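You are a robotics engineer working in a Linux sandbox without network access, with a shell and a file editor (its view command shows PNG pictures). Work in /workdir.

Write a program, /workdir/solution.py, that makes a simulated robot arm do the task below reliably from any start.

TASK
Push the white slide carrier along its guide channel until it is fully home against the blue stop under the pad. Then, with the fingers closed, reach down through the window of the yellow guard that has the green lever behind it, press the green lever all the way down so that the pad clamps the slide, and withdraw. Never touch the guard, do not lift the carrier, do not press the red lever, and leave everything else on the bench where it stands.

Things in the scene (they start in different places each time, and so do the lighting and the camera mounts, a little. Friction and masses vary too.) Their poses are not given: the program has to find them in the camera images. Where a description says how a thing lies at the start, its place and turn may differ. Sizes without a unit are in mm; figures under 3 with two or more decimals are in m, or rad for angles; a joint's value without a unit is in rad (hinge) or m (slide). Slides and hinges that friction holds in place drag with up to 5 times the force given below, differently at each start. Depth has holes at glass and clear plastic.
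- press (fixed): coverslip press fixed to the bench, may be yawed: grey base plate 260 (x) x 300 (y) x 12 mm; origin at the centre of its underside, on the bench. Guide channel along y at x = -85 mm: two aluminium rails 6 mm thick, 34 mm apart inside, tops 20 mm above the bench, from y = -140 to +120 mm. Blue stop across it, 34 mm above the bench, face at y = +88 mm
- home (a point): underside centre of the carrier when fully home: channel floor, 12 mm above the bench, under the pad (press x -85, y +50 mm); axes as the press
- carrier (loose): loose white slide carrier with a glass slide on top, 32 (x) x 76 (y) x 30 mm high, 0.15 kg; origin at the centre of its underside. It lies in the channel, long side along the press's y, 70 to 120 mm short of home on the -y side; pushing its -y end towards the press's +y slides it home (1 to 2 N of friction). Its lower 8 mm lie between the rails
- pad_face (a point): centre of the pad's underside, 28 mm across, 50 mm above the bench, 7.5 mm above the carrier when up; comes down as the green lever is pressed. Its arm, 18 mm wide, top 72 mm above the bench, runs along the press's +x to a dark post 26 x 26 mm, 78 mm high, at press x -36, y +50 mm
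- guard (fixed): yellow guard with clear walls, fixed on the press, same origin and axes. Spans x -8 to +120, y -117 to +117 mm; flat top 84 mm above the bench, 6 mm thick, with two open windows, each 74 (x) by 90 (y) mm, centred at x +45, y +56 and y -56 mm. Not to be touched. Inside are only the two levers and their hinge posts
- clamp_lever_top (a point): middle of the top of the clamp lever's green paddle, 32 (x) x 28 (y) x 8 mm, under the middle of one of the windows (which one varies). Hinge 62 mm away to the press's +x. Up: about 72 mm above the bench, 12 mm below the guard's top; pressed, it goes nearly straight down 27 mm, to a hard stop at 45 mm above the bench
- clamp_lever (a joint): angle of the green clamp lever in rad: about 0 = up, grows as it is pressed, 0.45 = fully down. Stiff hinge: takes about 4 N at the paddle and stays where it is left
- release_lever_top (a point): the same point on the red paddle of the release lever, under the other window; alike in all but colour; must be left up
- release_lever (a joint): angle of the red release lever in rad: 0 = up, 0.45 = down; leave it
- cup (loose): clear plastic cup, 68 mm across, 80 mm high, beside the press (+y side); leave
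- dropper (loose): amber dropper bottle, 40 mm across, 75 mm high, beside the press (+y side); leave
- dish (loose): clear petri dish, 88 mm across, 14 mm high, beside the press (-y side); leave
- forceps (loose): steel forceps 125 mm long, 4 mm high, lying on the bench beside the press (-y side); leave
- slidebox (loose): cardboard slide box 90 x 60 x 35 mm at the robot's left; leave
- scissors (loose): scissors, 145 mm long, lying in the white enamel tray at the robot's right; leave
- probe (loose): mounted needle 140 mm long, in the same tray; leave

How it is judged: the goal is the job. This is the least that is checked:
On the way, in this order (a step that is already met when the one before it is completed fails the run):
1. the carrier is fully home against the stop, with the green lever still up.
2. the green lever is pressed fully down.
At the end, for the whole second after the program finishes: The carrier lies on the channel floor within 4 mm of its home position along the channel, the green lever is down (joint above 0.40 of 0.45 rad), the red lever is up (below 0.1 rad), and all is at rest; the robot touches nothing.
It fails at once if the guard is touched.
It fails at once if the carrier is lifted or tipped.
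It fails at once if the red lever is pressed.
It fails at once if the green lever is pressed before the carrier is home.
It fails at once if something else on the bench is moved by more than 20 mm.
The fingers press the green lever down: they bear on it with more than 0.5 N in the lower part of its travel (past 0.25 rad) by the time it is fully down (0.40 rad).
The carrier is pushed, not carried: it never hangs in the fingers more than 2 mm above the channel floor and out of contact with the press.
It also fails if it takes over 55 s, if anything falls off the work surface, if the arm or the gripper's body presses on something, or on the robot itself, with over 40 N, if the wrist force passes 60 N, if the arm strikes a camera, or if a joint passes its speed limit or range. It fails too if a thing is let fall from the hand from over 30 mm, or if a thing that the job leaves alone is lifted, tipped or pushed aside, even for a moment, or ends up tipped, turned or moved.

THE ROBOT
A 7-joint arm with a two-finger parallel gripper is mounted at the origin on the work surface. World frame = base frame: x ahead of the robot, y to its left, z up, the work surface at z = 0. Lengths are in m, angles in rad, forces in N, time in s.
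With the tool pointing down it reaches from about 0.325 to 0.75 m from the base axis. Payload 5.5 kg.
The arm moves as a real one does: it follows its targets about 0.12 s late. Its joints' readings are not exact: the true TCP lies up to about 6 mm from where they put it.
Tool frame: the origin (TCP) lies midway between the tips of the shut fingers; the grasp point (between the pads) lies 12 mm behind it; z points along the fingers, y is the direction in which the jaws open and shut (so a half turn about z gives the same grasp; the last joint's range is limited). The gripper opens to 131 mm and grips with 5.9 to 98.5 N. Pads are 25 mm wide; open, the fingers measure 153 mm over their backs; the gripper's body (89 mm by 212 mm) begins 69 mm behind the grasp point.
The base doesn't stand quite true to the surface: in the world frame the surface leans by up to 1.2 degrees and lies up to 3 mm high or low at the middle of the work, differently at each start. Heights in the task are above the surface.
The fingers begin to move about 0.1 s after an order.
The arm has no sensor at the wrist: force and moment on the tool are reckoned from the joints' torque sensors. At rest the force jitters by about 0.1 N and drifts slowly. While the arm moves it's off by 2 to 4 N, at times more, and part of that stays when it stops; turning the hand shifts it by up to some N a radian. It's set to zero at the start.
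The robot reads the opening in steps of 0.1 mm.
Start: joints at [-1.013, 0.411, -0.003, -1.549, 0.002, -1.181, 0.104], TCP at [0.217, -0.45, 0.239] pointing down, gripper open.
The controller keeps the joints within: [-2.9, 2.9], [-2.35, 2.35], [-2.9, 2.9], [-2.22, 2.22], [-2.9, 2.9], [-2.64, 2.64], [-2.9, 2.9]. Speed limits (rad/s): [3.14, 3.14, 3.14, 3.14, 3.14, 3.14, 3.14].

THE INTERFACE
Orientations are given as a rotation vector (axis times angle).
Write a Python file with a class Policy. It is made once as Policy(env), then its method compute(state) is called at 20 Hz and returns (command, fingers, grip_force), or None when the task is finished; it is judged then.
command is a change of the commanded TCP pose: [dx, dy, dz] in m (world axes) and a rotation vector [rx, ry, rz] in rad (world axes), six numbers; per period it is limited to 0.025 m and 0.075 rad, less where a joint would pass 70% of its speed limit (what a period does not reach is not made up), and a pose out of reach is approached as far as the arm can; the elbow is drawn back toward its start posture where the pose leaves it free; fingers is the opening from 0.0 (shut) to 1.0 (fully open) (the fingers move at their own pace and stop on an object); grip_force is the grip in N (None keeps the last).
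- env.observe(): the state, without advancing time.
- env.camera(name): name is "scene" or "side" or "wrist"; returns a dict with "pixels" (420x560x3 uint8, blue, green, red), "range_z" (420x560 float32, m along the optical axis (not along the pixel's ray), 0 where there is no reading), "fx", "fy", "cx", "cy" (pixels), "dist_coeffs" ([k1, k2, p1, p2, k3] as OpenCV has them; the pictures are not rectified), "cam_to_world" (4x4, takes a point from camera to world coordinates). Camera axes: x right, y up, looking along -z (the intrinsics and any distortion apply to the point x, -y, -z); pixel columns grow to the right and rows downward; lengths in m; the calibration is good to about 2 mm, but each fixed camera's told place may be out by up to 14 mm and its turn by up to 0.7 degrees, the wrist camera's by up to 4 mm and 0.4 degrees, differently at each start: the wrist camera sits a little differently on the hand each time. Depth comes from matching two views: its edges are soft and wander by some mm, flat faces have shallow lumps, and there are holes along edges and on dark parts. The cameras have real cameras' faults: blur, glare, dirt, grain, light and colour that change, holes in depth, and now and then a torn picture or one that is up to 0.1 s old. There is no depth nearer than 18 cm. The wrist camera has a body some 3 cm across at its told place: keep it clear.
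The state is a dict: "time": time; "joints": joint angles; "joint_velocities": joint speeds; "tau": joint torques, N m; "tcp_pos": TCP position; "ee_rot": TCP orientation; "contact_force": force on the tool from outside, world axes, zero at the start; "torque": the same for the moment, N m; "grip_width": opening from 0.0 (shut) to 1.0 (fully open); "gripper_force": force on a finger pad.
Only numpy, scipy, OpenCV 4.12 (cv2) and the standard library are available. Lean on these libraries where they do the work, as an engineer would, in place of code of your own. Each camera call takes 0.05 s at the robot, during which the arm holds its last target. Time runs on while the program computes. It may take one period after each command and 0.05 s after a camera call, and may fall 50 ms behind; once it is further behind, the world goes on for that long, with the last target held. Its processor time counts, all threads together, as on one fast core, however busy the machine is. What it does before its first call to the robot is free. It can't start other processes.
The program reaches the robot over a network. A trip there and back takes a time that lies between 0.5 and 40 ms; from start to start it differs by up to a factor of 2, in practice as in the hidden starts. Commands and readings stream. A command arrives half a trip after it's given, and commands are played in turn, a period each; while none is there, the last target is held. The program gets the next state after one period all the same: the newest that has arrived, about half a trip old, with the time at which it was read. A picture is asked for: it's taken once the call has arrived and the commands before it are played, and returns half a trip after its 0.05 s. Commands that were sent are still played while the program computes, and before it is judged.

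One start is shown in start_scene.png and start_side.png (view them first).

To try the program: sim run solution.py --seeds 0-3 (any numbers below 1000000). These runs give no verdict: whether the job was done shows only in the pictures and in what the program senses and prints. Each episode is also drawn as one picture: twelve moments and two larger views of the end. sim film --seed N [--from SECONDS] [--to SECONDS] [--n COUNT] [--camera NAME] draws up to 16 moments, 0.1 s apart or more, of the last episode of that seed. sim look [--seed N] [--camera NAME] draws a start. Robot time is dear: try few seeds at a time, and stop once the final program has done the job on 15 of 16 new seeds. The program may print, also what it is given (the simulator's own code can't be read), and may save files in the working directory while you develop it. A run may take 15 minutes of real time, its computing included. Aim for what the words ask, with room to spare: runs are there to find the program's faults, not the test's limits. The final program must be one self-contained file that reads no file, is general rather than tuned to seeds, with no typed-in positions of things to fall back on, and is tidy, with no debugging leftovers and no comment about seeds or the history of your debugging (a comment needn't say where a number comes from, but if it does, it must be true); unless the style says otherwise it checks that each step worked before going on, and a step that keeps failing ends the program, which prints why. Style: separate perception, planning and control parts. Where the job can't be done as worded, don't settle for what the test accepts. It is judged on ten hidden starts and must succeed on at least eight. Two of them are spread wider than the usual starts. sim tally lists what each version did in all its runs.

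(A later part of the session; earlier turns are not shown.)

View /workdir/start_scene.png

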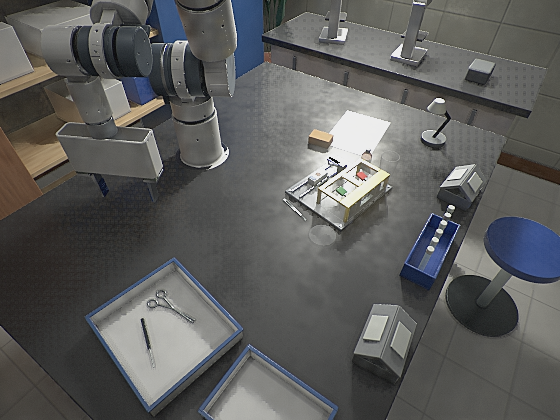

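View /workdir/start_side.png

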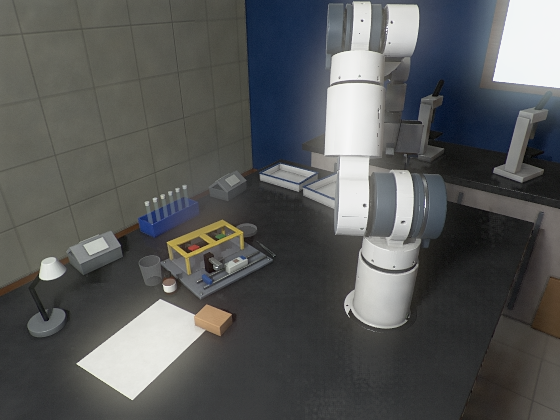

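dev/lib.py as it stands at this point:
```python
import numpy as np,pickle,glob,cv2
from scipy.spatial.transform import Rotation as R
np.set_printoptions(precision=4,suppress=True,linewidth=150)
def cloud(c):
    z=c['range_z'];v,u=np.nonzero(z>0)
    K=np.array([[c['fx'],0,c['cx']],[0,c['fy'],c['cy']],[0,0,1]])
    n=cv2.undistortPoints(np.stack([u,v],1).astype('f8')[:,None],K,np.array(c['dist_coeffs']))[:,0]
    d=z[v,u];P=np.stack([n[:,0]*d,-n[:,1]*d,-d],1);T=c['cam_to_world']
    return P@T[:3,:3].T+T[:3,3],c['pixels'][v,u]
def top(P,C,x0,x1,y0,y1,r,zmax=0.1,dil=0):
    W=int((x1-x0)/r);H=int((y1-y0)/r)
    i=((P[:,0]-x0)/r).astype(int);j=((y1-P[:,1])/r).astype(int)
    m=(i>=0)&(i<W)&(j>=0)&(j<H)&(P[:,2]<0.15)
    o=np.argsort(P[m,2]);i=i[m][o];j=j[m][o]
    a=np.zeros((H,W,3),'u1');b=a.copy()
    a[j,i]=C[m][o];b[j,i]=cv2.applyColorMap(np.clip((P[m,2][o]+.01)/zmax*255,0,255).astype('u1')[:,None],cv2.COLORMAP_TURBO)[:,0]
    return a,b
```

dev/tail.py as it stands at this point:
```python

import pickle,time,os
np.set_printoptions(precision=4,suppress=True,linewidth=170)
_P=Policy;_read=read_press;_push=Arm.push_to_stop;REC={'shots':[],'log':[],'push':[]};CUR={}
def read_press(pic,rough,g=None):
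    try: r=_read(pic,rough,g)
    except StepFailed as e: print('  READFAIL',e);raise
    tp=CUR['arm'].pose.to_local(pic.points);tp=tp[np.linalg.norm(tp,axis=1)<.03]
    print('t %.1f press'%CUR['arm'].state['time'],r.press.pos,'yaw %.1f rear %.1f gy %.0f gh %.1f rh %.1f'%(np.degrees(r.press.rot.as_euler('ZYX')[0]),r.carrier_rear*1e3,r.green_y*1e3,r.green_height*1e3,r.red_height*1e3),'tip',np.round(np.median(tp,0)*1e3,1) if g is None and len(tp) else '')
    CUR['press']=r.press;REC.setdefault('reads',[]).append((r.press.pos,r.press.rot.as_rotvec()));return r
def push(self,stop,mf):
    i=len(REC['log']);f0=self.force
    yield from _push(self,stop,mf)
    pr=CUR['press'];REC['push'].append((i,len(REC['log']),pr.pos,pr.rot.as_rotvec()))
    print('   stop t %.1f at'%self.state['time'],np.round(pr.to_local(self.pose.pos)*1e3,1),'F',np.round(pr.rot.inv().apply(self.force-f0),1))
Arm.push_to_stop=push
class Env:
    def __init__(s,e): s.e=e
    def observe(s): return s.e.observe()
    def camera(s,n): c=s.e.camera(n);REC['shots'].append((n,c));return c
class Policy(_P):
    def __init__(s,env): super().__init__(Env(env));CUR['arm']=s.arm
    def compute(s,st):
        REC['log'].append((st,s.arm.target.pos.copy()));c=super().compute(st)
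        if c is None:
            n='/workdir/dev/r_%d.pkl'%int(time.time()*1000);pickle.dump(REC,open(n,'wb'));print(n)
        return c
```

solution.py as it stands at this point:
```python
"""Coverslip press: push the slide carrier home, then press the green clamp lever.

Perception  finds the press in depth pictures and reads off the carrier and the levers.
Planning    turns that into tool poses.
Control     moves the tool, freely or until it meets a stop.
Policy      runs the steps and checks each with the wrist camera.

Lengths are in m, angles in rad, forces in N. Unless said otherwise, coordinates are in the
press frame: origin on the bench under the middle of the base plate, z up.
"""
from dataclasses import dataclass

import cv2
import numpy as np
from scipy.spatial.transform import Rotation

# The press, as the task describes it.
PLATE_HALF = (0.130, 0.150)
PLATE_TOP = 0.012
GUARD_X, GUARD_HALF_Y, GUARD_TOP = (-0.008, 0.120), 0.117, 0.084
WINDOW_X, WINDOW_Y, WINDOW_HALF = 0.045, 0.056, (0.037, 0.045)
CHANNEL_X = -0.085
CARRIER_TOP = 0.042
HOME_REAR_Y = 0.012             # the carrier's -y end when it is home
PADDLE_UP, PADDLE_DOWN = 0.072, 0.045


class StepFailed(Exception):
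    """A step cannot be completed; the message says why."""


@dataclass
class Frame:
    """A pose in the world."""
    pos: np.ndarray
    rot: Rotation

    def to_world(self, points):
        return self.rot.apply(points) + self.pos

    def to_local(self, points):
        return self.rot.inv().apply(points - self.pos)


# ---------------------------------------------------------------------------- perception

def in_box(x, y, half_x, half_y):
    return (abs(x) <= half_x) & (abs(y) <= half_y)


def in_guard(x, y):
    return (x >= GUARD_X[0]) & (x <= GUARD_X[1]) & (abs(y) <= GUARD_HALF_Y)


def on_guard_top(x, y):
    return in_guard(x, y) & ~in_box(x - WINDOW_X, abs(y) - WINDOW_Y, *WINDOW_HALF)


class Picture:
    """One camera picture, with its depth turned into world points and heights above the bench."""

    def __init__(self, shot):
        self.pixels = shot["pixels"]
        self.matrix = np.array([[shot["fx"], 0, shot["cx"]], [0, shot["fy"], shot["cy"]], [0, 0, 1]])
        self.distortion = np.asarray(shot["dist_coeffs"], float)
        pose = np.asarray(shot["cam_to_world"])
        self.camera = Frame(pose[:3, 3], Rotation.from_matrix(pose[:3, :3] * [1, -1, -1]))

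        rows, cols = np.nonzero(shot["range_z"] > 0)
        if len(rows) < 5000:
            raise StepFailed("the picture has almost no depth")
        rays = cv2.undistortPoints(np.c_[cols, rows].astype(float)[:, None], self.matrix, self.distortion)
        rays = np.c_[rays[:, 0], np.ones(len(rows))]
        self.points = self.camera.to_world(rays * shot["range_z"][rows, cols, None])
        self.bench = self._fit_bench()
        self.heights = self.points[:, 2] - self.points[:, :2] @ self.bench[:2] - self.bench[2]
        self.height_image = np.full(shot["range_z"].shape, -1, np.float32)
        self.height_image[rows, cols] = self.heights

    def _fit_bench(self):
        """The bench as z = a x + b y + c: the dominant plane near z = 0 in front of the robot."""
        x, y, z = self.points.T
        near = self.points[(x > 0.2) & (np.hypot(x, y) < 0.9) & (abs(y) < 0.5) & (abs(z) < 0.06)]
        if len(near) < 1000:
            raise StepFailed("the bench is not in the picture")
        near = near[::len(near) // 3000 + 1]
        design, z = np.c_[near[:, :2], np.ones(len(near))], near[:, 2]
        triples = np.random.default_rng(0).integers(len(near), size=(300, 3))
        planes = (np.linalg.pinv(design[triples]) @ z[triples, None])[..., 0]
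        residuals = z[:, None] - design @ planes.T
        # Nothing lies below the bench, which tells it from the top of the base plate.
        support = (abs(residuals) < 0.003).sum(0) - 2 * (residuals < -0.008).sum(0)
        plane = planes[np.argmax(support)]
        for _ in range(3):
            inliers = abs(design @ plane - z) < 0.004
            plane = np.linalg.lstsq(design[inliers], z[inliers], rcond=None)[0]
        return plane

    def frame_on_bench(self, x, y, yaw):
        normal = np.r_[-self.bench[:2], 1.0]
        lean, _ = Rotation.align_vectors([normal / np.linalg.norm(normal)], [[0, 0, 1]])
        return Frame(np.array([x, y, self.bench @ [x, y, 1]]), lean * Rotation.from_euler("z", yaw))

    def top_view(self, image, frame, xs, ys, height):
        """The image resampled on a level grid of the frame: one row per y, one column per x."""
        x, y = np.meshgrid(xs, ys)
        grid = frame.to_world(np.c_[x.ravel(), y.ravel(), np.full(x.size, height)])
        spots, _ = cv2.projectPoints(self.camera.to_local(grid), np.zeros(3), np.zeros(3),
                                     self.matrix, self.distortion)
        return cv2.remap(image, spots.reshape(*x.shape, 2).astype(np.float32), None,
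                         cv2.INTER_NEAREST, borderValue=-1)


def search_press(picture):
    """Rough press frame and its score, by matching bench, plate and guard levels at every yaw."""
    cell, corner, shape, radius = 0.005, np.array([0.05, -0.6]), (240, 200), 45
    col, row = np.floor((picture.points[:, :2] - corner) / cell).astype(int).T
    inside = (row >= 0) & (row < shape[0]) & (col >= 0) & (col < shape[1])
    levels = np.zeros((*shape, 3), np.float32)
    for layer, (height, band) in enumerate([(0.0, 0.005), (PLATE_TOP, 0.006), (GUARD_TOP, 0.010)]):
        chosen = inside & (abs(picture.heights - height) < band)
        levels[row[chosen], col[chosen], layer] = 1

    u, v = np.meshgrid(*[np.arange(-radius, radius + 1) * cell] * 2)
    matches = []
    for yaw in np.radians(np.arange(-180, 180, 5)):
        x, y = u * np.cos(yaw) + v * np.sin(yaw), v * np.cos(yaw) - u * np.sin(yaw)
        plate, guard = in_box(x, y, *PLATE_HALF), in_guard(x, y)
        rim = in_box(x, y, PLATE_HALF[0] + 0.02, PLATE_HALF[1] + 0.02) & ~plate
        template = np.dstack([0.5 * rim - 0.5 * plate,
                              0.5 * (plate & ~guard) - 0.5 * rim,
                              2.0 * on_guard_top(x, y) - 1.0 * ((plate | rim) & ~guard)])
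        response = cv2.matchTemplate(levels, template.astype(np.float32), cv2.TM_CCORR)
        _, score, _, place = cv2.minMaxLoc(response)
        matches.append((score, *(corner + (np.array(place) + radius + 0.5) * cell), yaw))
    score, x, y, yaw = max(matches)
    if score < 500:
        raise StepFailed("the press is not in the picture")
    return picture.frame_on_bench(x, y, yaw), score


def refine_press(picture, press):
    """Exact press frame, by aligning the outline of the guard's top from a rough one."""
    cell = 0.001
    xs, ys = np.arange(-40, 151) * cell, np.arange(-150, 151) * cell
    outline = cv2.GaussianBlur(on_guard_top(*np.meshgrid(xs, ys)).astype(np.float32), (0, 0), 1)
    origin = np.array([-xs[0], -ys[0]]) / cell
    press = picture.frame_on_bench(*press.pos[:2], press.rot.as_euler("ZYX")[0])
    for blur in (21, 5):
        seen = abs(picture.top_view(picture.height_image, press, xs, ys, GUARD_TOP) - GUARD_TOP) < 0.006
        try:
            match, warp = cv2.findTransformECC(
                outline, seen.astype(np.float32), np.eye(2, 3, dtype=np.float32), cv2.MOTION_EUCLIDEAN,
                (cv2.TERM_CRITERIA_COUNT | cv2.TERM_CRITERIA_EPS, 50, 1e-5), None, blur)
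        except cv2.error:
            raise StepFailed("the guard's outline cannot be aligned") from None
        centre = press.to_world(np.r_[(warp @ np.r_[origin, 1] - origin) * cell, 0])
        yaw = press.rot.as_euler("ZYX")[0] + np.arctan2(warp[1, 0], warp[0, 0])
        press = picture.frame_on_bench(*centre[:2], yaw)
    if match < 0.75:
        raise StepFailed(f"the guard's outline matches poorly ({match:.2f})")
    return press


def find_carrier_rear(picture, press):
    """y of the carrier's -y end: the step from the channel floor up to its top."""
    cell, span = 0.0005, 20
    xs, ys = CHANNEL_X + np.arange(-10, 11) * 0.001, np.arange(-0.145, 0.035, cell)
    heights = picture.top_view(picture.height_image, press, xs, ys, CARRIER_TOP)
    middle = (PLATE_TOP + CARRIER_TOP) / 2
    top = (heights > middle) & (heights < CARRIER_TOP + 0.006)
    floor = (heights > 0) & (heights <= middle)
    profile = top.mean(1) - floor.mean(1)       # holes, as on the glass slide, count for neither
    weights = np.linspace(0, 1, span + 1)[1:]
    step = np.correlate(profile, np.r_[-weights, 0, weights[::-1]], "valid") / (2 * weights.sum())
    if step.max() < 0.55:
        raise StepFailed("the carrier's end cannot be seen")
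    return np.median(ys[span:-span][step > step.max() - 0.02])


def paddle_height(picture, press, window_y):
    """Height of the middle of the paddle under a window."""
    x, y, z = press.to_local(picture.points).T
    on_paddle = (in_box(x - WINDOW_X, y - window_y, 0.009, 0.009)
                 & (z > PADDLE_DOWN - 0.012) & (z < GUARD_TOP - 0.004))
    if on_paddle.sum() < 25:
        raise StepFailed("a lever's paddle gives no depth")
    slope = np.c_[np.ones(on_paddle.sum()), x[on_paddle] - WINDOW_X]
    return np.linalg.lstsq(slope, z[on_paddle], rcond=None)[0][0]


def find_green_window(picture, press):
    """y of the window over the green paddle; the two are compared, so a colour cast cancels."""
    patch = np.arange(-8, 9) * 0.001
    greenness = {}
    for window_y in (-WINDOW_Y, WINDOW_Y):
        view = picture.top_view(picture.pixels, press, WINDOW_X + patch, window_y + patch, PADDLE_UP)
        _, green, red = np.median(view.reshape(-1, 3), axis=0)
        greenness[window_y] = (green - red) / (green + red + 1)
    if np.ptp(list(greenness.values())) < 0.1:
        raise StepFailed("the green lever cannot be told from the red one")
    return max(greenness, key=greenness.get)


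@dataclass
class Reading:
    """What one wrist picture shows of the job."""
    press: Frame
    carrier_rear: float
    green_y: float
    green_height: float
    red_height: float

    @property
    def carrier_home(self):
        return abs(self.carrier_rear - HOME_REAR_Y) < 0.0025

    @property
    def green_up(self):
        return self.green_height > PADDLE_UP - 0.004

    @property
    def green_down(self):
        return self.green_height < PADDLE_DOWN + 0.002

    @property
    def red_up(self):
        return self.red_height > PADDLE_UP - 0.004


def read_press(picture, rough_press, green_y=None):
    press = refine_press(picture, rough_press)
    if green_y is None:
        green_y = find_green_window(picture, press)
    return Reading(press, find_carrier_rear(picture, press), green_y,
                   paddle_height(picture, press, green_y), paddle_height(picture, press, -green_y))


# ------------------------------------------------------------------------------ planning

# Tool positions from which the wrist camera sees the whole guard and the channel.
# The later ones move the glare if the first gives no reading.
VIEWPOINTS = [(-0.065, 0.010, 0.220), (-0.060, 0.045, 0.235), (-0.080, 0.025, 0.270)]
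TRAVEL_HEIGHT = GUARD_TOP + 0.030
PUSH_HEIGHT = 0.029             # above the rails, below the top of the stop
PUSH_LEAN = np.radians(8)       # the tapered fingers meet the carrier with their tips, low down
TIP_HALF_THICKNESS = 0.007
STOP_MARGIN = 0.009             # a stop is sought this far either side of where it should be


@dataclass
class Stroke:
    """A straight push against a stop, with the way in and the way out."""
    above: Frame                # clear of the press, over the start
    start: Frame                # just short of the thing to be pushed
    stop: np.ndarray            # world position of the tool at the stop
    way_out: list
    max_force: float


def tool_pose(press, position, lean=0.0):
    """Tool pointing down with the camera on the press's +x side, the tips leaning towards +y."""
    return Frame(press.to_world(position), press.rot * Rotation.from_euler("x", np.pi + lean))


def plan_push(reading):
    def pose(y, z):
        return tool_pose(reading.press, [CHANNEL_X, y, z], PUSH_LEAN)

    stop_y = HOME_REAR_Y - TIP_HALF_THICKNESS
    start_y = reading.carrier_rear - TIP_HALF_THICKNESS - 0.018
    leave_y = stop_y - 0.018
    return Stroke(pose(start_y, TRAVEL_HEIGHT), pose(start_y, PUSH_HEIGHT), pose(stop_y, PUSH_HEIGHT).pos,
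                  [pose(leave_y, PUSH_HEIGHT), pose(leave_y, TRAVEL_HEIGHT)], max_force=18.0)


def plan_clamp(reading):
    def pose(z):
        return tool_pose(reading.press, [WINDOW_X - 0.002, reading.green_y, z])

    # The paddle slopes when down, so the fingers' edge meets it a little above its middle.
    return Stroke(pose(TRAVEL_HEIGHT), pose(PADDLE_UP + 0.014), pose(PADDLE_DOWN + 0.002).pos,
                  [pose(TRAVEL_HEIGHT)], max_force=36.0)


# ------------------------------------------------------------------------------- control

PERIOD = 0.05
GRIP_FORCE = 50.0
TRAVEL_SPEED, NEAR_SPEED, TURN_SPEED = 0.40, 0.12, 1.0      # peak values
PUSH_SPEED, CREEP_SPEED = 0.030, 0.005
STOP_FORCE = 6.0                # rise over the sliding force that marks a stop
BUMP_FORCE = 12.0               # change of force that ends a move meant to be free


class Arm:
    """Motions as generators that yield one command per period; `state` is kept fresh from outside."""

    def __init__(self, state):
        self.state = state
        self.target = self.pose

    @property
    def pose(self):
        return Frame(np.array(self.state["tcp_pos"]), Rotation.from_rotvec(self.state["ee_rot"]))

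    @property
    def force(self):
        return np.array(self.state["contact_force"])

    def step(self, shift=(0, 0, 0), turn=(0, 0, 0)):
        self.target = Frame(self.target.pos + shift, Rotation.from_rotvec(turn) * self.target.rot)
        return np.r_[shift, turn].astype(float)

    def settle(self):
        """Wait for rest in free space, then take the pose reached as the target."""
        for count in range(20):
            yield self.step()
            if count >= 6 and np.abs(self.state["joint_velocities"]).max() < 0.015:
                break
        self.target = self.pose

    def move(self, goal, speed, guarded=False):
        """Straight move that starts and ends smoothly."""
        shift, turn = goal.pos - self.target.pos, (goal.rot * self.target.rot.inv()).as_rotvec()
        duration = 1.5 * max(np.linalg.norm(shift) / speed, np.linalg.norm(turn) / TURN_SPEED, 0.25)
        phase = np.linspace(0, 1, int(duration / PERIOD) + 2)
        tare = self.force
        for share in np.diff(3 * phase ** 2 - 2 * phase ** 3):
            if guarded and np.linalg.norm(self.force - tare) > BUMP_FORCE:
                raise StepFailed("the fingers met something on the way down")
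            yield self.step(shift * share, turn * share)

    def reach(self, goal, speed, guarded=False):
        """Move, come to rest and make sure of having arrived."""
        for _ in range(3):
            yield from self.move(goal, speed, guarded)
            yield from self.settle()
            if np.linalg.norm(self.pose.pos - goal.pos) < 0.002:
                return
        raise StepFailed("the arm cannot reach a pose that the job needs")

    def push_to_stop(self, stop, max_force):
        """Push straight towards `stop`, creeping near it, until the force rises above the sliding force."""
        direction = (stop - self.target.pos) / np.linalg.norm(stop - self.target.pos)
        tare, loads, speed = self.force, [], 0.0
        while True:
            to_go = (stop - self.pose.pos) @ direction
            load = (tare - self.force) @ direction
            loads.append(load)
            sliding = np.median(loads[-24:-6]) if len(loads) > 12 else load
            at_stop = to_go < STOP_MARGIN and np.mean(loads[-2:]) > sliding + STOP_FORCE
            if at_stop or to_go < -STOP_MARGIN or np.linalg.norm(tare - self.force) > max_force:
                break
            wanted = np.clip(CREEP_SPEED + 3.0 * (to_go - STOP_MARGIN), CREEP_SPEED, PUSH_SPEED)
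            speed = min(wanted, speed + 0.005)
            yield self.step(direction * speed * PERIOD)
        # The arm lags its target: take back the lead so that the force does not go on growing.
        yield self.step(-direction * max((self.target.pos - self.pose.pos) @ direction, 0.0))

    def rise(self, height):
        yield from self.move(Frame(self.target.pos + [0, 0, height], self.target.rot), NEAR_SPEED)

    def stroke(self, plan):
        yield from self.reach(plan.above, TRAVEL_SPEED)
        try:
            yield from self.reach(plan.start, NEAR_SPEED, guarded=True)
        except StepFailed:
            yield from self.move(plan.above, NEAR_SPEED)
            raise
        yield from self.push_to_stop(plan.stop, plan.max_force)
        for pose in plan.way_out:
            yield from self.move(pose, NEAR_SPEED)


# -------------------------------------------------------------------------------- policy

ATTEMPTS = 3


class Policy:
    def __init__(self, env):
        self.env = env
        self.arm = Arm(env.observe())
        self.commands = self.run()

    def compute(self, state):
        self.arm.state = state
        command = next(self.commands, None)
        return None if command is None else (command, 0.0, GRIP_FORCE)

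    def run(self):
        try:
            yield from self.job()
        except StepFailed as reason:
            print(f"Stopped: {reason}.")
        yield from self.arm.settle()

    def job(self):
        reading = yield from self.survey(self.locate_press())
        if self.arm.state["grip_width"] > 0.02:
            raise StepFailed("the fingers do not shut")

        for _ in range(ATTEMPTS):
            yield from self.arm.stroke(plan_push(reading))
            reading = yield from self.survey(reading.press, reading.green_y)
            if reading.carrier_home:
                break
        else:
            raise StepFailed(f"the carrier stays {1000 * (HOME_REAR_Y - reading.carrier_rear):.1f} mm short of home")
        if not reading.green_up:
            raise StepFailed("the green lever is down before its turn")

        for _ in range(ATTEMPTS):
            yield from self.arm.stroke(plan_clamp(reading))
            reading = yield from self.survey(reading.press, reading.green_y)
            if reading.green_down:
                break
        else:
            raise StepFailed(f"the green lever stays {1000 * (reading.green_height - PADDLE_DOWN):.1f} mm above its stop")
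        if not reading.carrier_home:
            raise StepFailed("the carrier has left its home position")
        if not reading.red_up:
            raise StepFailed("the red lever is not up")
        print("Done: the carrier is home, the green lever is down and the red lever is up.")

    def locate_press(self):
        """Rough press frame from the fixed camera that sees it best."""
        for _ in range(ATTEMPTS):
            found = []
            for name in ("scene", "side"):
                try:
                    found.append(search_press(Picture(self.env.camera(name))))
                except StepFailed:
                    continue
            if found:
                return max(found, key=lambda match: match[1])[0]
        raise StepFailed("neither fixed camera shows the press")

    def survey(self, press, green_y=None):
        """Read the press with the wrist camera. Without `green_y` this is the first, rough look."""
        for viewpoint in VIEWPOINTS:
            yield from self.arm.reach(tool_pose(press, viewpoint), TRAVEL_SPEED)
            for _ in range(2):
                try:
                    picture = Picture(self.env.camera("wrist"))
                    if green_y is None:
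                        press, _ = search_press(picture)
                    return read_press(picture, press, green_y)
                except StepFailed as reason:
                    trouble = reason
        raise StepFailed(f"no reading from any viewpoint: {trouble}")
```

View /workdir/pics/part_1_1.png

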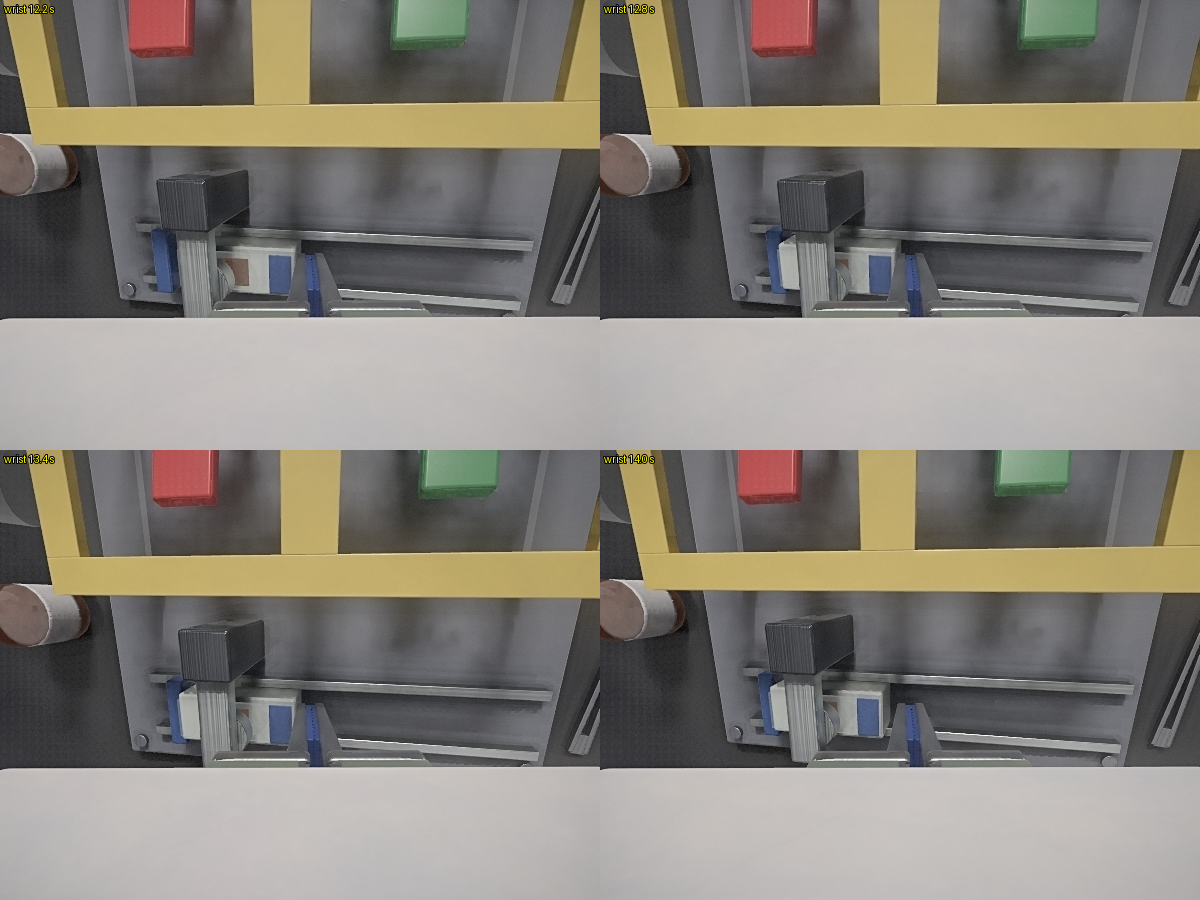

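```bash
cd /workdir; python3 - <<'E'
s=open('solution.py').read()
def rep(a,b):
    global s
    assert s.count(a)==1,a
    s=s.replace(a,b)
rep("TIP_HALF_THICKNESS = 0.007\nSTOP_MARGIN = 0.009 ","FINGER_THICKNESS = 0.011\nSTOP_MARGIN = 0.010 ")
s=s.replace("TIP_HALF_THICKNESS","FINGER_THICKNESS")
rep("max_force=36.0","max_force=42.0")
rep("HOME_REAR_Y) < 0.0025","HOME_REAR_Y) < 0.003")
rep('''    def rise(self, height):
        yield from self.move(Frame(self.target.pos + [0, 0, height], self.target.rot), NEAR_SPEED)

''','')
rep('''        """Push straight towards `stop`, creeping near it, until the force rises above the sliding force."""
''','''        """Push straight towards `stop`, creeping near it. Returns whether something firm was met."""
''')
rep('''            if at_stop or to_go < -STOP_MARGIN or np.linalg.norm(tare - self.force) > max_force:
''','''            blocked = at_stop or np.linalg.norm(tare - self.force) > max_force
            if blocked or to_go < -STOP_MARGIN:
''')
rep('''@ direction, 0.0))
''','''@ direction, 0.0))
        return blocked
''')
rep('''    def stroke(self, plan):
''','''    def stroke(self, plan):
        """Carry out a stroke and come back up clear of the press, whether or not it works."""
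''')
rep('''        yield from self.push_to_stop(plan.stop, plan.max_force)
        for pose in plan.way_out:
            yield from self.move(pose, NEAR_SPEED)
''','''        blocked = yield from self.push_to_stop(plan.stop, plan.max_force)
        for pose in plan.way_out:
            yield from self.move(pose, NEAR_SPEED)
        if not blocked:
            raise StepFailed("no stop was felt")
''')
a=s.index("        for _ in range(ATTEMPTS):\n            yield from self.arm.stroke(plan_push");b=s.index("        if not reading.carrier_home:\n            raise StepFailed(\"the carrier has left")
s=s[:a]+'''        reading = yield from self.achieve("the carrier is not home", plan_push, reading,
                                          lambda seen: seen.carrier_home)
        if not reading.green_up:
            raise StepFailed("the green lever is down before its turn")

        reading = yield from self.achieve("the green lever is not down", plan_clamp, reading,
                                          lambda seen: seen.green_down)
'''+s[b:]
rep('''    def locate_press(self):
''','''    def achieve(self, complaint, plan, reading, is_done):
        """Repeat a stroke until its stop is felt and a fresh reading, which is returned, agrees."""
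        for _ in range(ATTEMPTS):
            trouble = None
            try:
                yield from self.arm.stroke(plan(reading))
            except StepFailed as reason:
                trouble = reason
            reading = yield from self.survey(reading.press, reading.green_y)
            if trouble is None and is_done(reading):
                return reading
        raise StepFailed(f"{complaint} after {ATTEMPTS} tries: {trouble or 'it jams short of its stop'}")

    def locate_press(self):
''')
open('solution.py','w').write(s)
t=open('dev/tail.py').read()
t=t.replace("    yield from _push(self,stop,mf)","    b=yield from _push(self,stop,mf)").replace("-f0),1))\n","-f0),1),b);return b\n")
open('dev/tail.py','w').write(t)
E
cat solution.py dev/tail.py > dev/t.py; sim run dev/t.py --seeds 10-15 | grep -v "drawn"
```

```text
seed 10: ran (26.02 s, 0.89 s of it while the program computed)
  peaks (forces smoothed over 0.04 s; joint_speed as a share of its limit): {'wrist_N': 13.43, 'joint_speed': 0.35}
  printed:
    t 5.4 press [ 0.5724  0.047  -0.0017] yaw -12.6 rear -100.2 gy 56 gh 70.0 rh 73.0 tip [ 9.9 -3.3 -7. ]
       stop t 14.7 at [-84.7  -3.7  28.8] F [-0.2 -6.2  0.6] True
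    t 17.2 press [ 0.5723  0.0463 -0.0016] yaw -12.6 rear 13.0 gy 56 gh 70.1 rh 73.0 tip 
       stop t 22.3 at [43.  57.6 48.1] F [ 0.8 -2.9 13.5] True
    t 24.3 press [ 0.5724  0.0464 -0.0016] yaw -12.7 rear 13.0 gy 56 gh 44.2 rh 73.1 tip 
    Done: the carrier is home, the green lever is down and the red lever is up.
    /workdir/dev/r_1799218686048.pkl
seed 11: ran (24.82 s, 0.75 s of it while the program computed)
  peaks (forces smoothed over 0.04 s; joint_speed as a share of its limit): {'wrist_N': 13.08, 'joint_speed': 0.35}
  printed:
    t 4.7 press [ 0.5332 -0.0946 -0.0054] yaw -17.0 rear -73.5 gy 56 gh 72.7 rh 73.2 tip [ 8.6  0.3 -6.4]
       stop t 13.7 at [-85.1   3.2  28.9] F [ 0.7 -8.3 -2.4] True
    t 16.0 press [ 0.5329 -0.0939 -0.0055] yaw -17.0 rear 11.3 gy 56 gh 72.7 rh 73.1 tip 
       stop t 21.1 at [43.5 55.8 47.8] F [-6.6 -0.9 12.3] True
    t 23.1 press [ 0.5331 -0.0939 -0.0055] yaw -17.0 rear 11.3 gy 56 gh 44.5 rh 73.2 tip 
    Done: the carrier is home, the green lever is down and the red lever is up.
    /workdir/dev/r_1799218683328.pkl
seed 12: ran (27.83 s, 0.65 s of it while the program computed)
  peaks (forces smoothed over 0.04 s; joint_speed as a share of its limit): {'wrist_N': 16.19, 'joint_speed': 0.39}
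  printed:
    t 5.7 press [ 0.5175  0.1964 -0.0008] yaw -11.9 rear -84.2 gy -56 gh 71.6 rh 72.9 tip [13.2 -0.7 -8.1]
       stop t 15.2 at [-85.   -1.   29.1] F [-0.4 -6.4  3.3] True
    t 18.2 press [ 0.5183  0.1965 -0.0006] yaw -12.1 rear 12.0 gy -56 gh 71.6 rh 72.9 tip 
       stop t 24.2 at [ 43.7 -55.9  45.4] F [-3.6 -4.4 12.8] True
    t 26.1 press [ 0.5181  0.1965 -0.0006] yaw -12.0 rear 11.8 gy -56 gh 44.2 rh 72.8 tip 
    Done: the carrier is home, the green lever is down and the red lever is up.
    /workdir/dev/r_1799218686204.pkl
seed 13: ran (27.37 s, 1.2 s of it while the program computed)
  peaks (forces smoothed over 0.04 s; joint_speed as a share of its limit): {'wrist_N': 14.72, 'joint_speed': 0.34}
  printed:
    t 5.6 press [0.6041 0.0445 0.0003] yaw -9.0 rear -81.5 gy 56 gh 70.3 rh 73.1 tip [11.9  2.6 -7.7]
       stop t 15.6 at [-85.    3.   28.7] F [-0.1 -9.6  0.2] True
    t 17.9 press [0.6042 0.0447 0.0003] yaw -9.0 rear 12.5 gy 56 gh 70.3 rh 73.1 tip 
       stop t 23.6 at [43.4 54.6 45.1] F [-0.2  0.3 15.5] True
    t 25.6 press [0.6044 0.0446 0.0003] yaw -8.9 rear 12.8 gy 56 gh 44.3 rh 73.1 tip 
    Done: the carrier is home, the green lever is down and the red lever is up.
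    /workdir/dev/r_1799218684309.pkl
seed 14: ran (27.71 s, 1.24 s of it while the program computed)
  peaks (forces smoothed over 0.04 s; joint_speed as a share of its limit): {'wrist_N': 12.69, 'joint_speed': 0.26}
  printed:
    t 4.1 press [ 0.6053 -0.1276  0.0017] yaw 11.6 rear -96.0 gy -56 gh 71.6 rh 73.0 tip [10.4  1.1 -7.5]
       stop t 14.4 at [-85.1   0.9  29.5] F [ 1.1 -6.   0.1] True
    t 16.7 press [ 0.6057 -0.1278  0.0017] yaw 11.6 rear 12.0 gy -56 gh 71.4 rh 72.8 tip 
       stop t 23.9 at [ 43.9 -55.9  45.1] F [-0.4 -2.6 14.4] True
    t 26.0 press [ 0.6057 -0.1277  0.0017] yaw 11.7 rear 11.5 gy -56 gh 44.6 rh 73.0 tip 
    Done: the carrier is home, the green lever is down and the red lever is up.
    /workdir/dev/r_1799218706588.pkl
seed 15: ran (25.78 s, 0.63 s of it while the program computed)
  peaks (forces smoothed over 0.04 s; joint_speed as a share of its limit): {'wrist_N': 14.83, 'joint_speed': 0.38}
  printed:
    t 5.0 press [0.5414 0.0101 0.0021] yaw -16.4 rear -87.2 gy 56 gh 72.7 rh 72.8 tip [12.6 -4.2 -8.8]
       stop t 13.6 at [-85.1  -3.8  28.9] F [  0.6 -10.    1.8] True
    t 16.1 press [0.5415 0.0105 0.002 ] yaw -16.4 rear 12.5 gy 56 gh 72.8 rh 73.0 tip 
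       stop t 22.0 at [43.7 55.6 43.6] F [-4.1 -4.3 13.2] True
    t 24.1 press [0.5416 0.0104 0.002 ] yaw -16.4 rear 13.3 gy 56 gh 44.4 rh 73.0 tip 
    Done: the carrier is home, the green lever is down and the red lever is up.
    /workdir/dev/r_1799218707082.pkl
6 run
```

```bash
cd /workdir; python3 - <<'E'
s=open('solution.py').read()
def rep(a,b):
    global s
    assert s.count(a)==1,a
    s=s.replace(a,b)
rep("self.green_height > PADDLE_UP - 0.004","self.green_height > PADDLE_UP - 0.008")
rep("PADDLE_DOWN + 0.002\n","PADDLE_DOWN + 0.0015\n")
rep("            yield from self.arm.reach(tool_pose(press, viewpoint), TRAVEL_SPEED)\n","            yield from self.arm.move(tool_pose(press, viewpoint), TRAVEL_SPEED)\n            yield from self.arm.settle()\n")
open('solution.py','w').write(s)
E
cat > dev/m.py <<'E'
import sys,pickle,glob,numpy as np,cv2
s=open('solution.py').read()
s=s.replace("    if score < 500","    print(' score %d/%d'%(score,max(m[0] for m in matches if np.cos(m[3]-yaw)<0.5)),end='')\n    if score < 500")
s=s.replace("    if match < 0.75","    print(' | ecc %.2f'%match,end='')\n    if match < 0.75")
s=s.replace("    if step.max() <","    print(' step %.2f'%step.max(),end='')\n    if step.max() <")
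s=s.replace("    if on_paddle.sum() <","    print(' n%d'%on_paddle.sum(),end='')\n    if on_paddle.sum() <")
s=s.replace("    if np.ptp(","    print(' g',np.round(list(greenness.values()),2),end='')\n    if np.ptp(")
exec(s);ims=[]
for f in sorted(glob.glob('dev/r_*.pkl'))[-int(sys.argv[1]):]:
    d=pickle.load(open(f,'rb'));g=None
    for n,c in d['shots']:
        p=Picture(c)
        try:
            if g is None: fr,_=search_press(p)
            if n=='wrist':
                if g is None: ims.append(c['pixels'][:300])
                r=read_press(p,fr,g);g=r.green_y;fr=r.press
        except StepFailed as e: print(' FAIL',e,end='')
    ims.append(c['pixels'][:300]);print()
while len(ims)%4: ims.append(ims[0]*0)
cv2.imwrite('dev/a.png',cv2.resize(np.vstack([np.hstack(ims[i:i+4]) for i in range(0,len(ims),4)]),None,fx=.8,fy=.8))
E
python3 dev/m.py 8
```

View /workdir/dev/a.png

```text
 score 1696/551 score 1180/506 score 2041/916 | ecc 0.97 g [ 0.35 -0.5 ] step 0.84 n266 n259 | ecc 0.98 step 0.77 n263 n278 | ecc 0.97 step 0.80 n227 n255
 score 1555/585 score 1171/652 score 2065/950 | ecc 0.98 g [ 0.34 -0.51] step 0.82 n262 n261 | ecc 0.98 step 0.78 n260 n272 | ecc 0.97 step 0.82 n242 n270
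 score 1720/646 score 1124/573 score 2014/1021 | ecc 0.98 g [-0.5  0.4] step 0.84 n288 n282 | ecc 0.98 step 0.86 n271 n267 | ecc 0.98 step 0.83 n231 n266
 score 1619/573 score 1190/605 score 1997/901 | ecc 0.98 g [-0.6   0.37] step 0.82 n276 n272 | ecc 0.98 step 0.86 n270 n264 | ecc 0.98 step 0.77 n234 n280
 score 1479/547 score 1217/643 score 1977/777 | ecc 0.98 g [-0.46  0.37] step 0.81 n242 n242 | ecc 0.98 step 0.82 n262 n267 | ecc 0.97 step 0.82 n226 n276
 score 1377/556 score 1436/777 score 1962/869 | ecc 0.98 g [ 0.58 -0.56] step 0.85 n261 n265 | ecc 0.98 step 0.81 n271 n256 | ecc 0.99 step 0.83 n237 n270
 score 1796/618 score 983/562 score 2032/957 | ecc 0.98 g [ 0.39 -0.49] step 0.78 n258 n266 | ecc 0.97 step 0.83 n275 n280 | ecc 0.98 step 0.75 n227 n277
 score 1520/596 score 1255/659 score 1998/947 | ecc 0.98 g [-0.54  0.32] step 0.84 n281 n281 | ecc 0.98 step 0.82 n270 n267 | ecc 0.97 step 0.77 n242 n272
```

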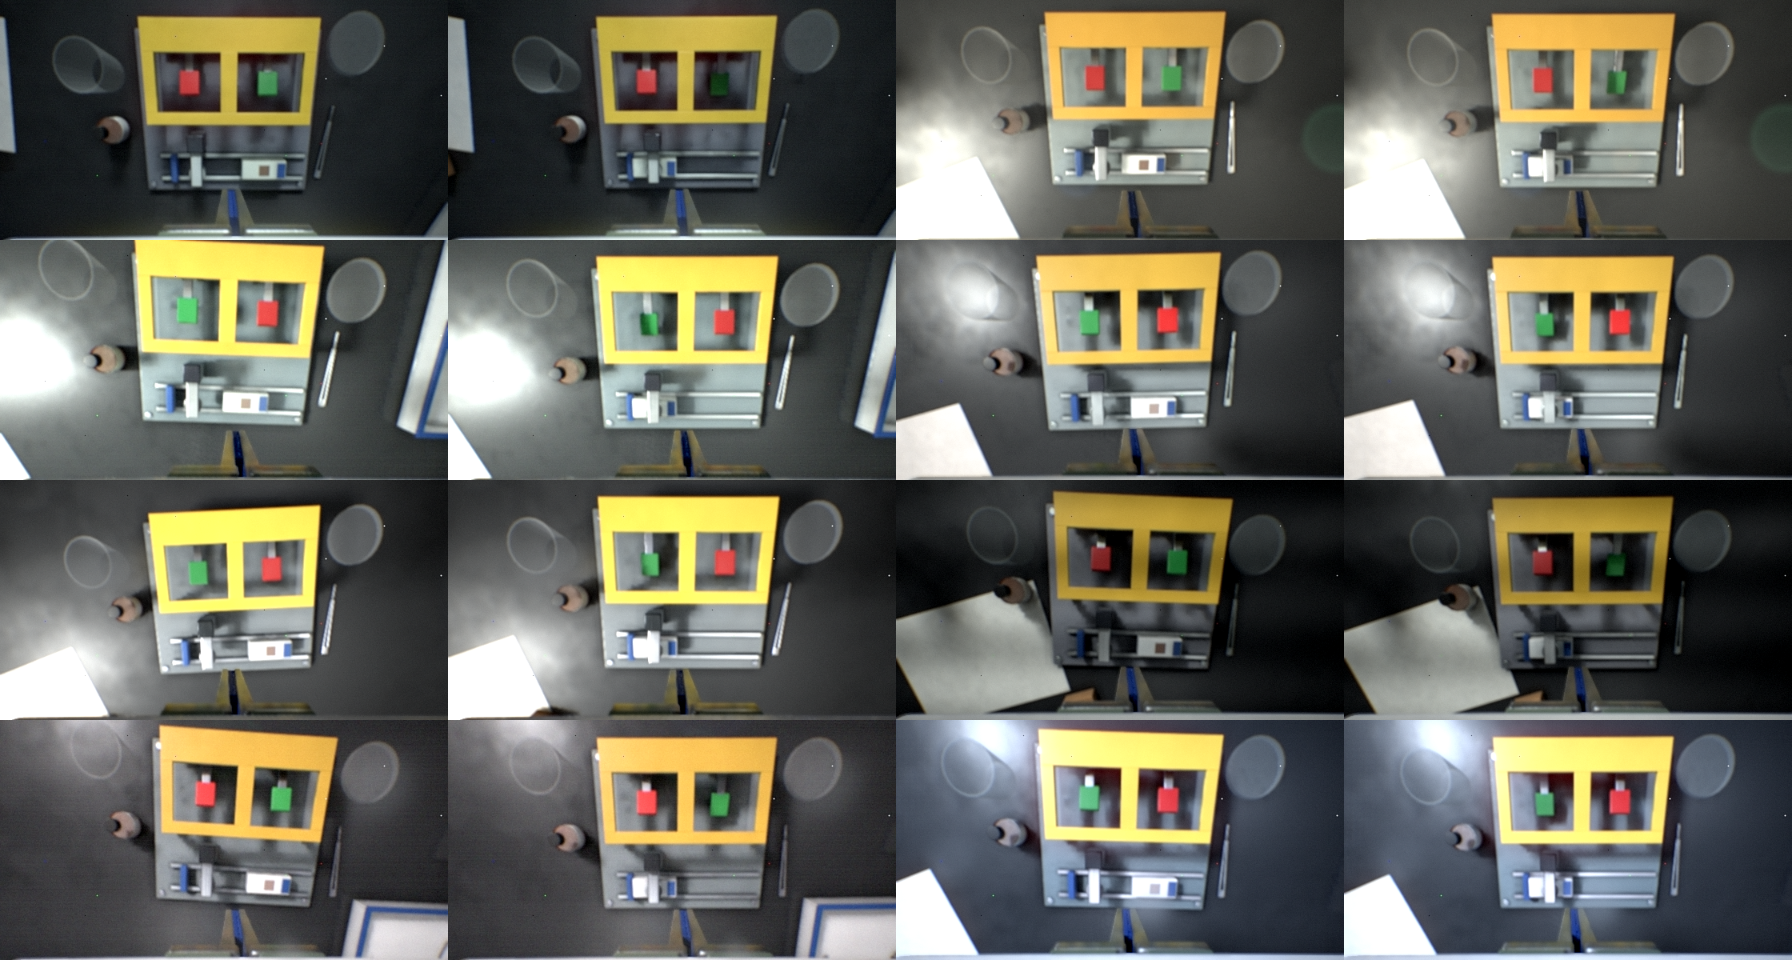

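```bash
cd /workdir; sed -i 's/step.max() < 0.55/step.max() < 0.4/' solution.py
cat > dev/c.py <<'E'
from lib import *
for f in sorted(glob.glob('dev/r_*.pkl')):
    d=pickle.load(open(f,'rb'));p,r=d['reads'][1];Q=R.from_rotvec(r).inv()
    P=np.array([Q.apply(s['tcp_pos']-p) for s,_ in d['log']])*1e3
    over=(P[:,0]>-25)&(abs(P[:,1])<140)&(P[:,0]<140);low=over&(P[:,2]<105)
    ch=(P[:,0]<-25)&(P[:,2]<85)
    print('window offset max',np.round([abs(P[low,0]-45).max(),abs(abs(P[low,1])-56).max()],1),'channel x dev %.1f min z %.1f'%(abs(P[ch,0]+85).max(),P[ch,2].min()))
E
python3 dev/c.py; sim run solution.py --seeds 100-107
```

```text
window offset max [6.6 1.7] channel x dev 2.8 min z 26.7
window offset max [7.2 1.6] channel x dev 2.7 min z 26.8
window offset max [6.8 1.4] channel x dev 2.5 min z 27.8
window offset max [8.9 2.1] channel x dev 3.2 min z 27.7
window offset max [8.9 1.6] channel x dev 3.6 min z 27.8
window offset max [6.3 1. ] channel x dev 4.1 min z 26.5
window offset max [6.9 3.1] channel x dev 3.3 min z 25.5
window offset max [6.2 1.3] channel x dev 3.4 min z 28.5
seed 100: ran (25.07 s, 1.0 s of it while the program computed)
  peaks (forces smoothed over 0.04 s; joint_speed as a share of its limit): {'wrist_N': 15.27, 'joint_speed': 0.34}
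  printed:
    Done: the carrier is home, the green lever is down and the red lever is up.
seed 101: ran (26.5 s, 0.8 s of it while the program computed)
  peaks (forces smoothed over 0.04 s; joint_speed as a share of its limit): {'wrist_N': 15.04, 'joint_speed': 0.38}
  printed:
    Done: the carrier is home, the green lever is down and the red lever is up.
seed 102: ran (23.98 s, 0.85 s of it while the program computed)
  peaks (forces smoothed over 0.04 s; joint_speed as a share of its limit): {'wrist_N': 15.87, 'joint_speed': 0.3}
  printed:
    Done: the carrier is home, the green lever is down and the red lever is up.
seed 103: ran (26.14 s, 0.82 s of it while the program computed)
  peaks (forces smoothed over 0.04 s; joint_speed as a share of its limit): {'wrist_N': 11.25, 'joint_speed': 0.29}
  printed:
    Done: the carrier is home, the green lever is down and the red lever is up.
seed 104: ran (25.08 s, 1.0 s of it while the program computed)
  peaks (forces smoothed over 0.04 s; joint_speed as a share of its limit): {'wrist_N': 12.99, 'joint_speed': 0.35}
  printed:
    Done: the carrier is home, the green lever is down and the red lever is up.
seed 105: ran (25.58 s, 1.01 s of it while the program computed)
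  peaks (forces smoothed over 0.04 s; joint_speed as a share of its limit): {'wrist_N': 11.98, 'joint_speed': 0.29}
  printed:
    Done: the carrier is home, the green lever is down and the red lever is up.
seed 106: ran (24.44 s, 0.97 s of it while the program computed)
  peaks (forces smoothed over 0.04 s; joint_speed as a share of its limit): {'wrist_N': 13.4, 'joint_speed': 0.25}
  printed:
    Done: the carrier is home, the green lever is down and the red lever is up.
seed 107: ran (26.02 s, 0.76 s of it while the program computed)
  peaks (forces smoothed over 0.04 s; joint_speed as a share of its limit): {'wrist_N': 14.49, 'joint_speed': 0.24}
  printed:
    Done: the carrier is home, the green lever is down and the red lever is up.
seed 100 drawn, picture: /workdir/pics/film_20_100.png
seed 101 drawn, picture: /workdir/pics/film_20_101.png
seed 102 drawn, picture: /workdir/pics/film_20_102.png
seed 103 drawn, picture: /workdir/pics/film_20_103.png
seed 104 drawn, picture: /workdir/pics/film_20_104.png
seed 105 drawn, picture: /workdir/pics/film_20_105.png
seed 106 drawn, picture: /workdir/pics/film_20_106.png
seed 107 drawn, picture: /workdir/pics/film_20_107.png
8 run
```

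```bash
cd /workdir; sed -i 's/P\[:,2\]<105/P[:,2]<88/' dev/c.py; python3 dev/c.py; sim run solution.py --seeds 108-115 | grep -v drawn
python3 - <<'E'
import cv2,glob,numpy as np
fs=[glob.glob('pics/film_*_%d.png'%s)[0] for s in range(100,116)]
ims=[]
for f in fs:
    a=cv2.imread(f)[675:985,40:560].copy();cv2.putText(a,f[-7:-4],(5,300),0,.7,(0,255,255),2);ims.append(a)
cv2.imwrite('dev/a.png',np.vstack([np.hstack(ims[i:i+4]) for i in range(0,16,4)]))
E
sim tally
```

View /workdir/dev/a.png

```text
window offset max [6.6 1.7] channel x dev 2.8 min z 26.7
window offset max [7.2 1.6] channel x dev 2.7 min z 26.8
window offset max [6.8 1.4] channel x dev 2.5 min z 27.8
window offset max [8.9 2.1] channel x dev 3.2 min z 27.7
window offset max [8.9 1.6] channel x dev 3.6 min z 27.8
window offset max [6.3 1. ] channel x dev 4.1 min z 26.5
window offset max [6.9 3.1] channel x dev 3.3 min z 25.5
window offset max [6.2 1.3] channel x dev 3.4 min z 28.5
seed 108: ran (25.52 s, 0.75 s of it while the program computed)
  peaks (forces smoothed over 0.04 s; joint_speed as a share of its limit): {'wrist_N': 14.98, 'joint_speed': 0.29}
  printed:
    Done: the carrier is home, the green lever is down and the red lever is up.
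seed 109: ran (26.02 s, 0.82 s of it while the program computed)
  peaks (forces smoothed over 0.04 s; joint_speed as a share of its limit): {'wrist_N': 14.5, 'joint_speed': 0.36}
  printed:
    Done: the carrier is home, the green lever is down and the red lever is up.
seed 110: ran (25.22 s, 0.79 s of it while the program computed)
  peaks (forces smoothed over 0.04 s; joint_speed as a share of its limit): {'wrist_N': 13.34, 'joint_speed': 0.33}
  printed:
    Done: the carrier is home, the green lever is down and the red lever is up.
seed 111: ran (25.55 s, 0.84 s of it while the program computed)
  peaks (forces smoothed over 0.04 s; joint_speed as a share of its limit): {'wrist_N': 15.39, 'joint_speed': 0.33}
  printed:
    Done: the carrier is home, the green lever is down and the red lever is up.
seed 112: ran (26.72 s, 0.84 s of it while the program computed)
  peaks (forces smoothed over 0.04 s; joint_speed as a share of its limit): {'wrist_N': 15.09, 'joint_speed': 0.34}
  printed:
    Done: the carrier is home, the green lever is down and the red lever is up.
seed 113: ran (24.57 s, 0.99 s of it while the program computed)
  peaks (forces smoothed over 0.04 s; joint_speed as a share of its limit): {'wrist_N': 15.93, 'joint_speed': 0.3}
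  printed:
    Done: the carrier is home, the green lever is down and the red lever is up.
seed 114: ran (24.42 s, 1.02 s of it while the program computed)
  peaks (forces smoothed over 0.04 s; joint_speed as a share of its limit): {'wrist_N': 14.48, 'joint_speed': 0.26}
  printed:
    Done: the carrier is home, the green lever is down and the red lever is up.
seed 115: ran (25.32 s, 1.04 s of it while the program computed)
  peaks (forces smoothed over 0.04 s; joint_speed as a share of its limit): {'wrist_N': 14.84, 'joint_speed': 0.28}
  printed:
    Done: the carrier is home, the green lever is down and the red lever is up.
8 run
version 1, dev/p0.py: 2 runs, on seeds 0-1; peak wrist force 1 N, highest fall 0 mm, largest shift of a thing to be left alone 0 mm
version 2, dev/p1.py: 2 runs, on seeds 1-2; peak wrist force 2 N, highest fall 0 mm, largest shift of a thing to be left alone 0 mm
version 3, dev/t.py: 2 runs, on seeds 1-2; peak wrist force 15 N, highest fall 0 mm, largest shift of a thing to be left alone 0 mm
version 4, dev/t.py: 6 runs, on seeds 10-15; peak wrist force 16 N, highest fall 0 mm, largest shift of a thing to be left alone 0 mm
version 5, solution.py as it stands: 16 runs, on seeds 100-115; peak wrist force 16 N, highest fall 0 mm, largest shift of a thing to be left alone 0 mm
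```

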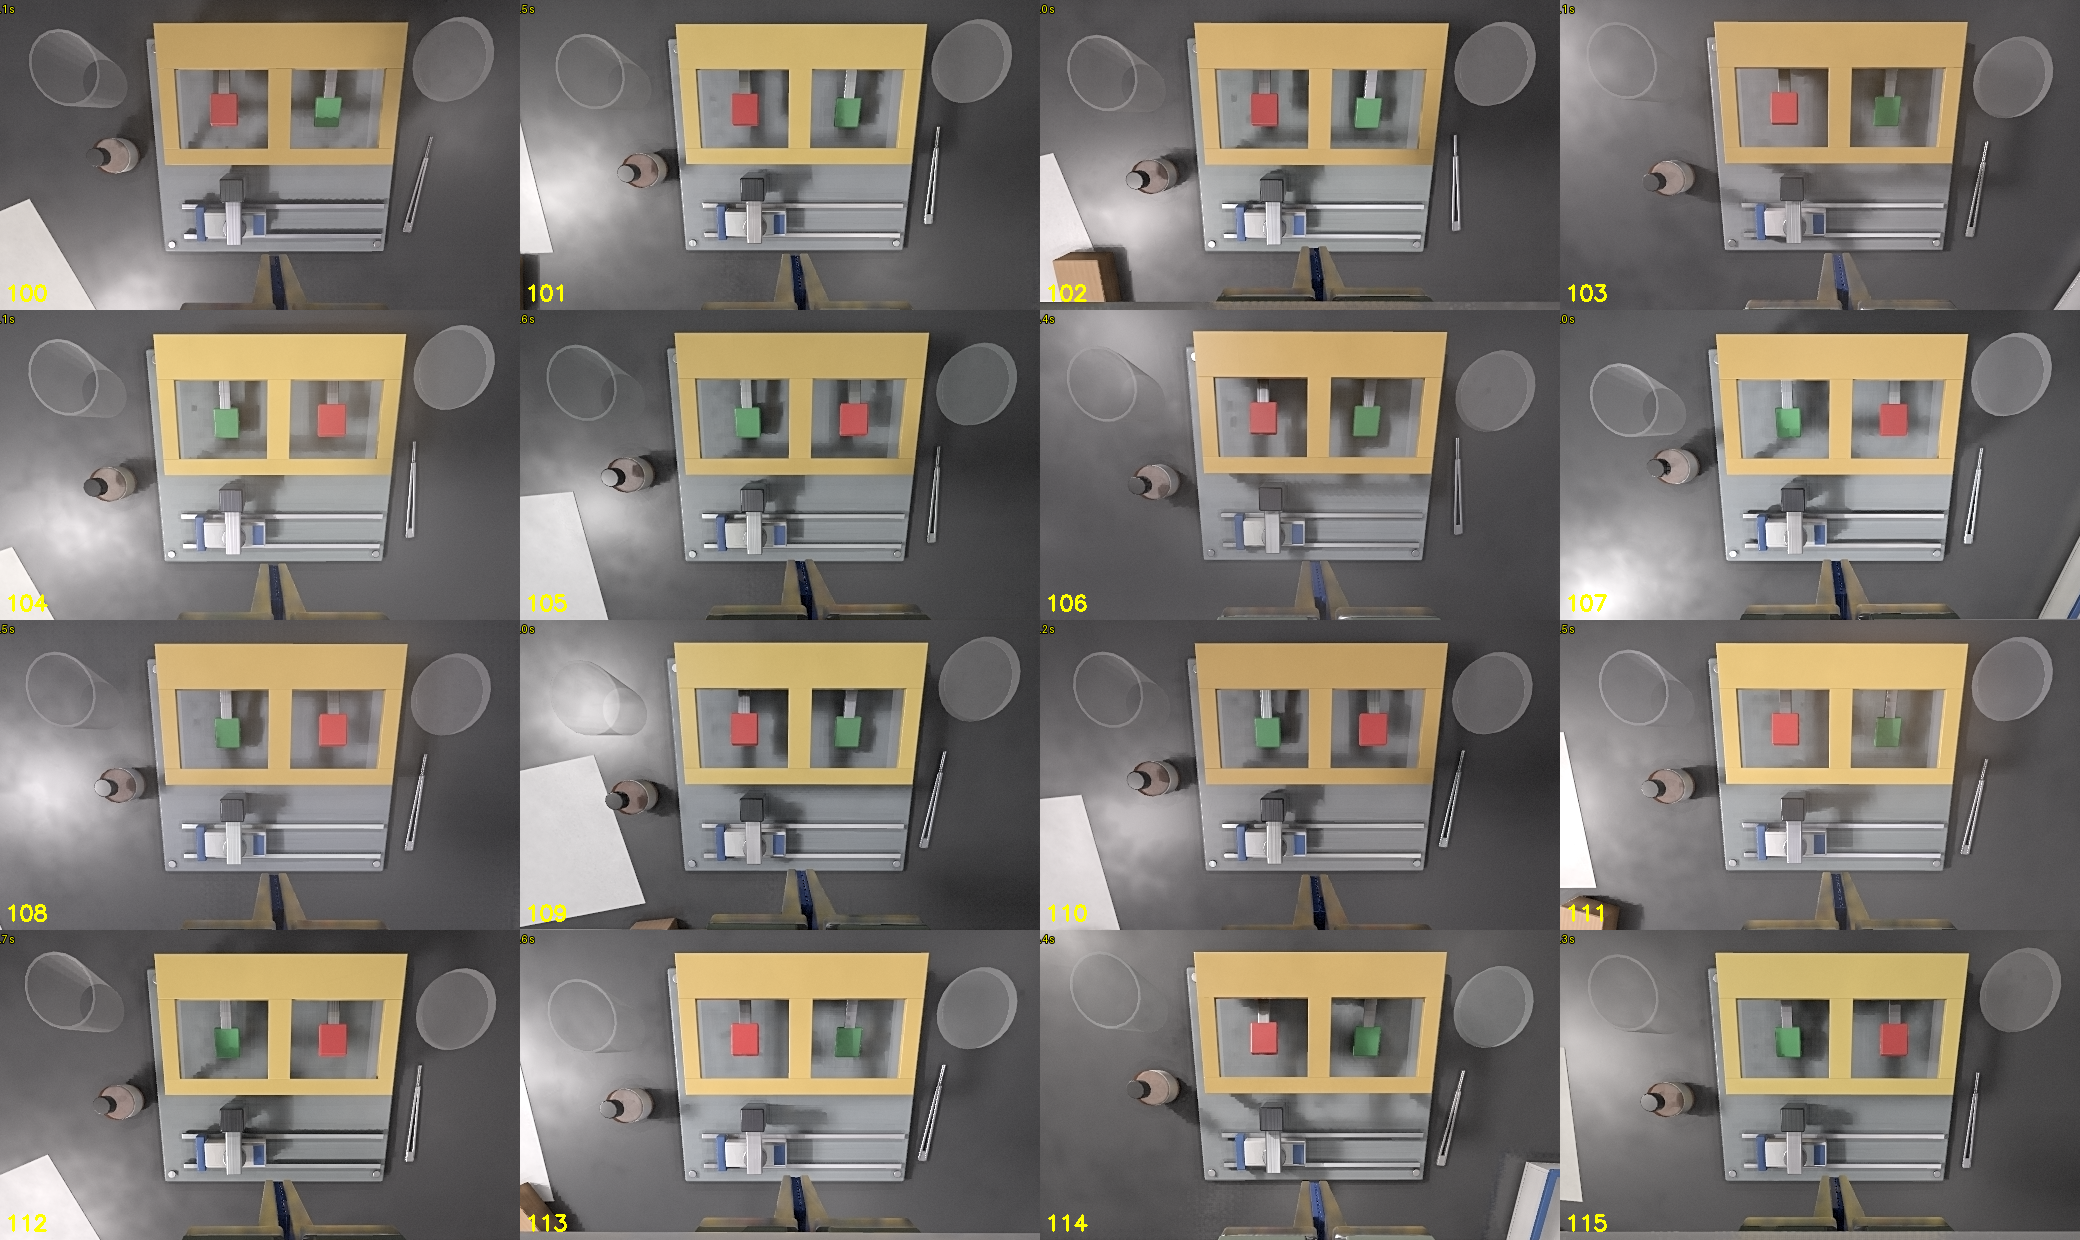

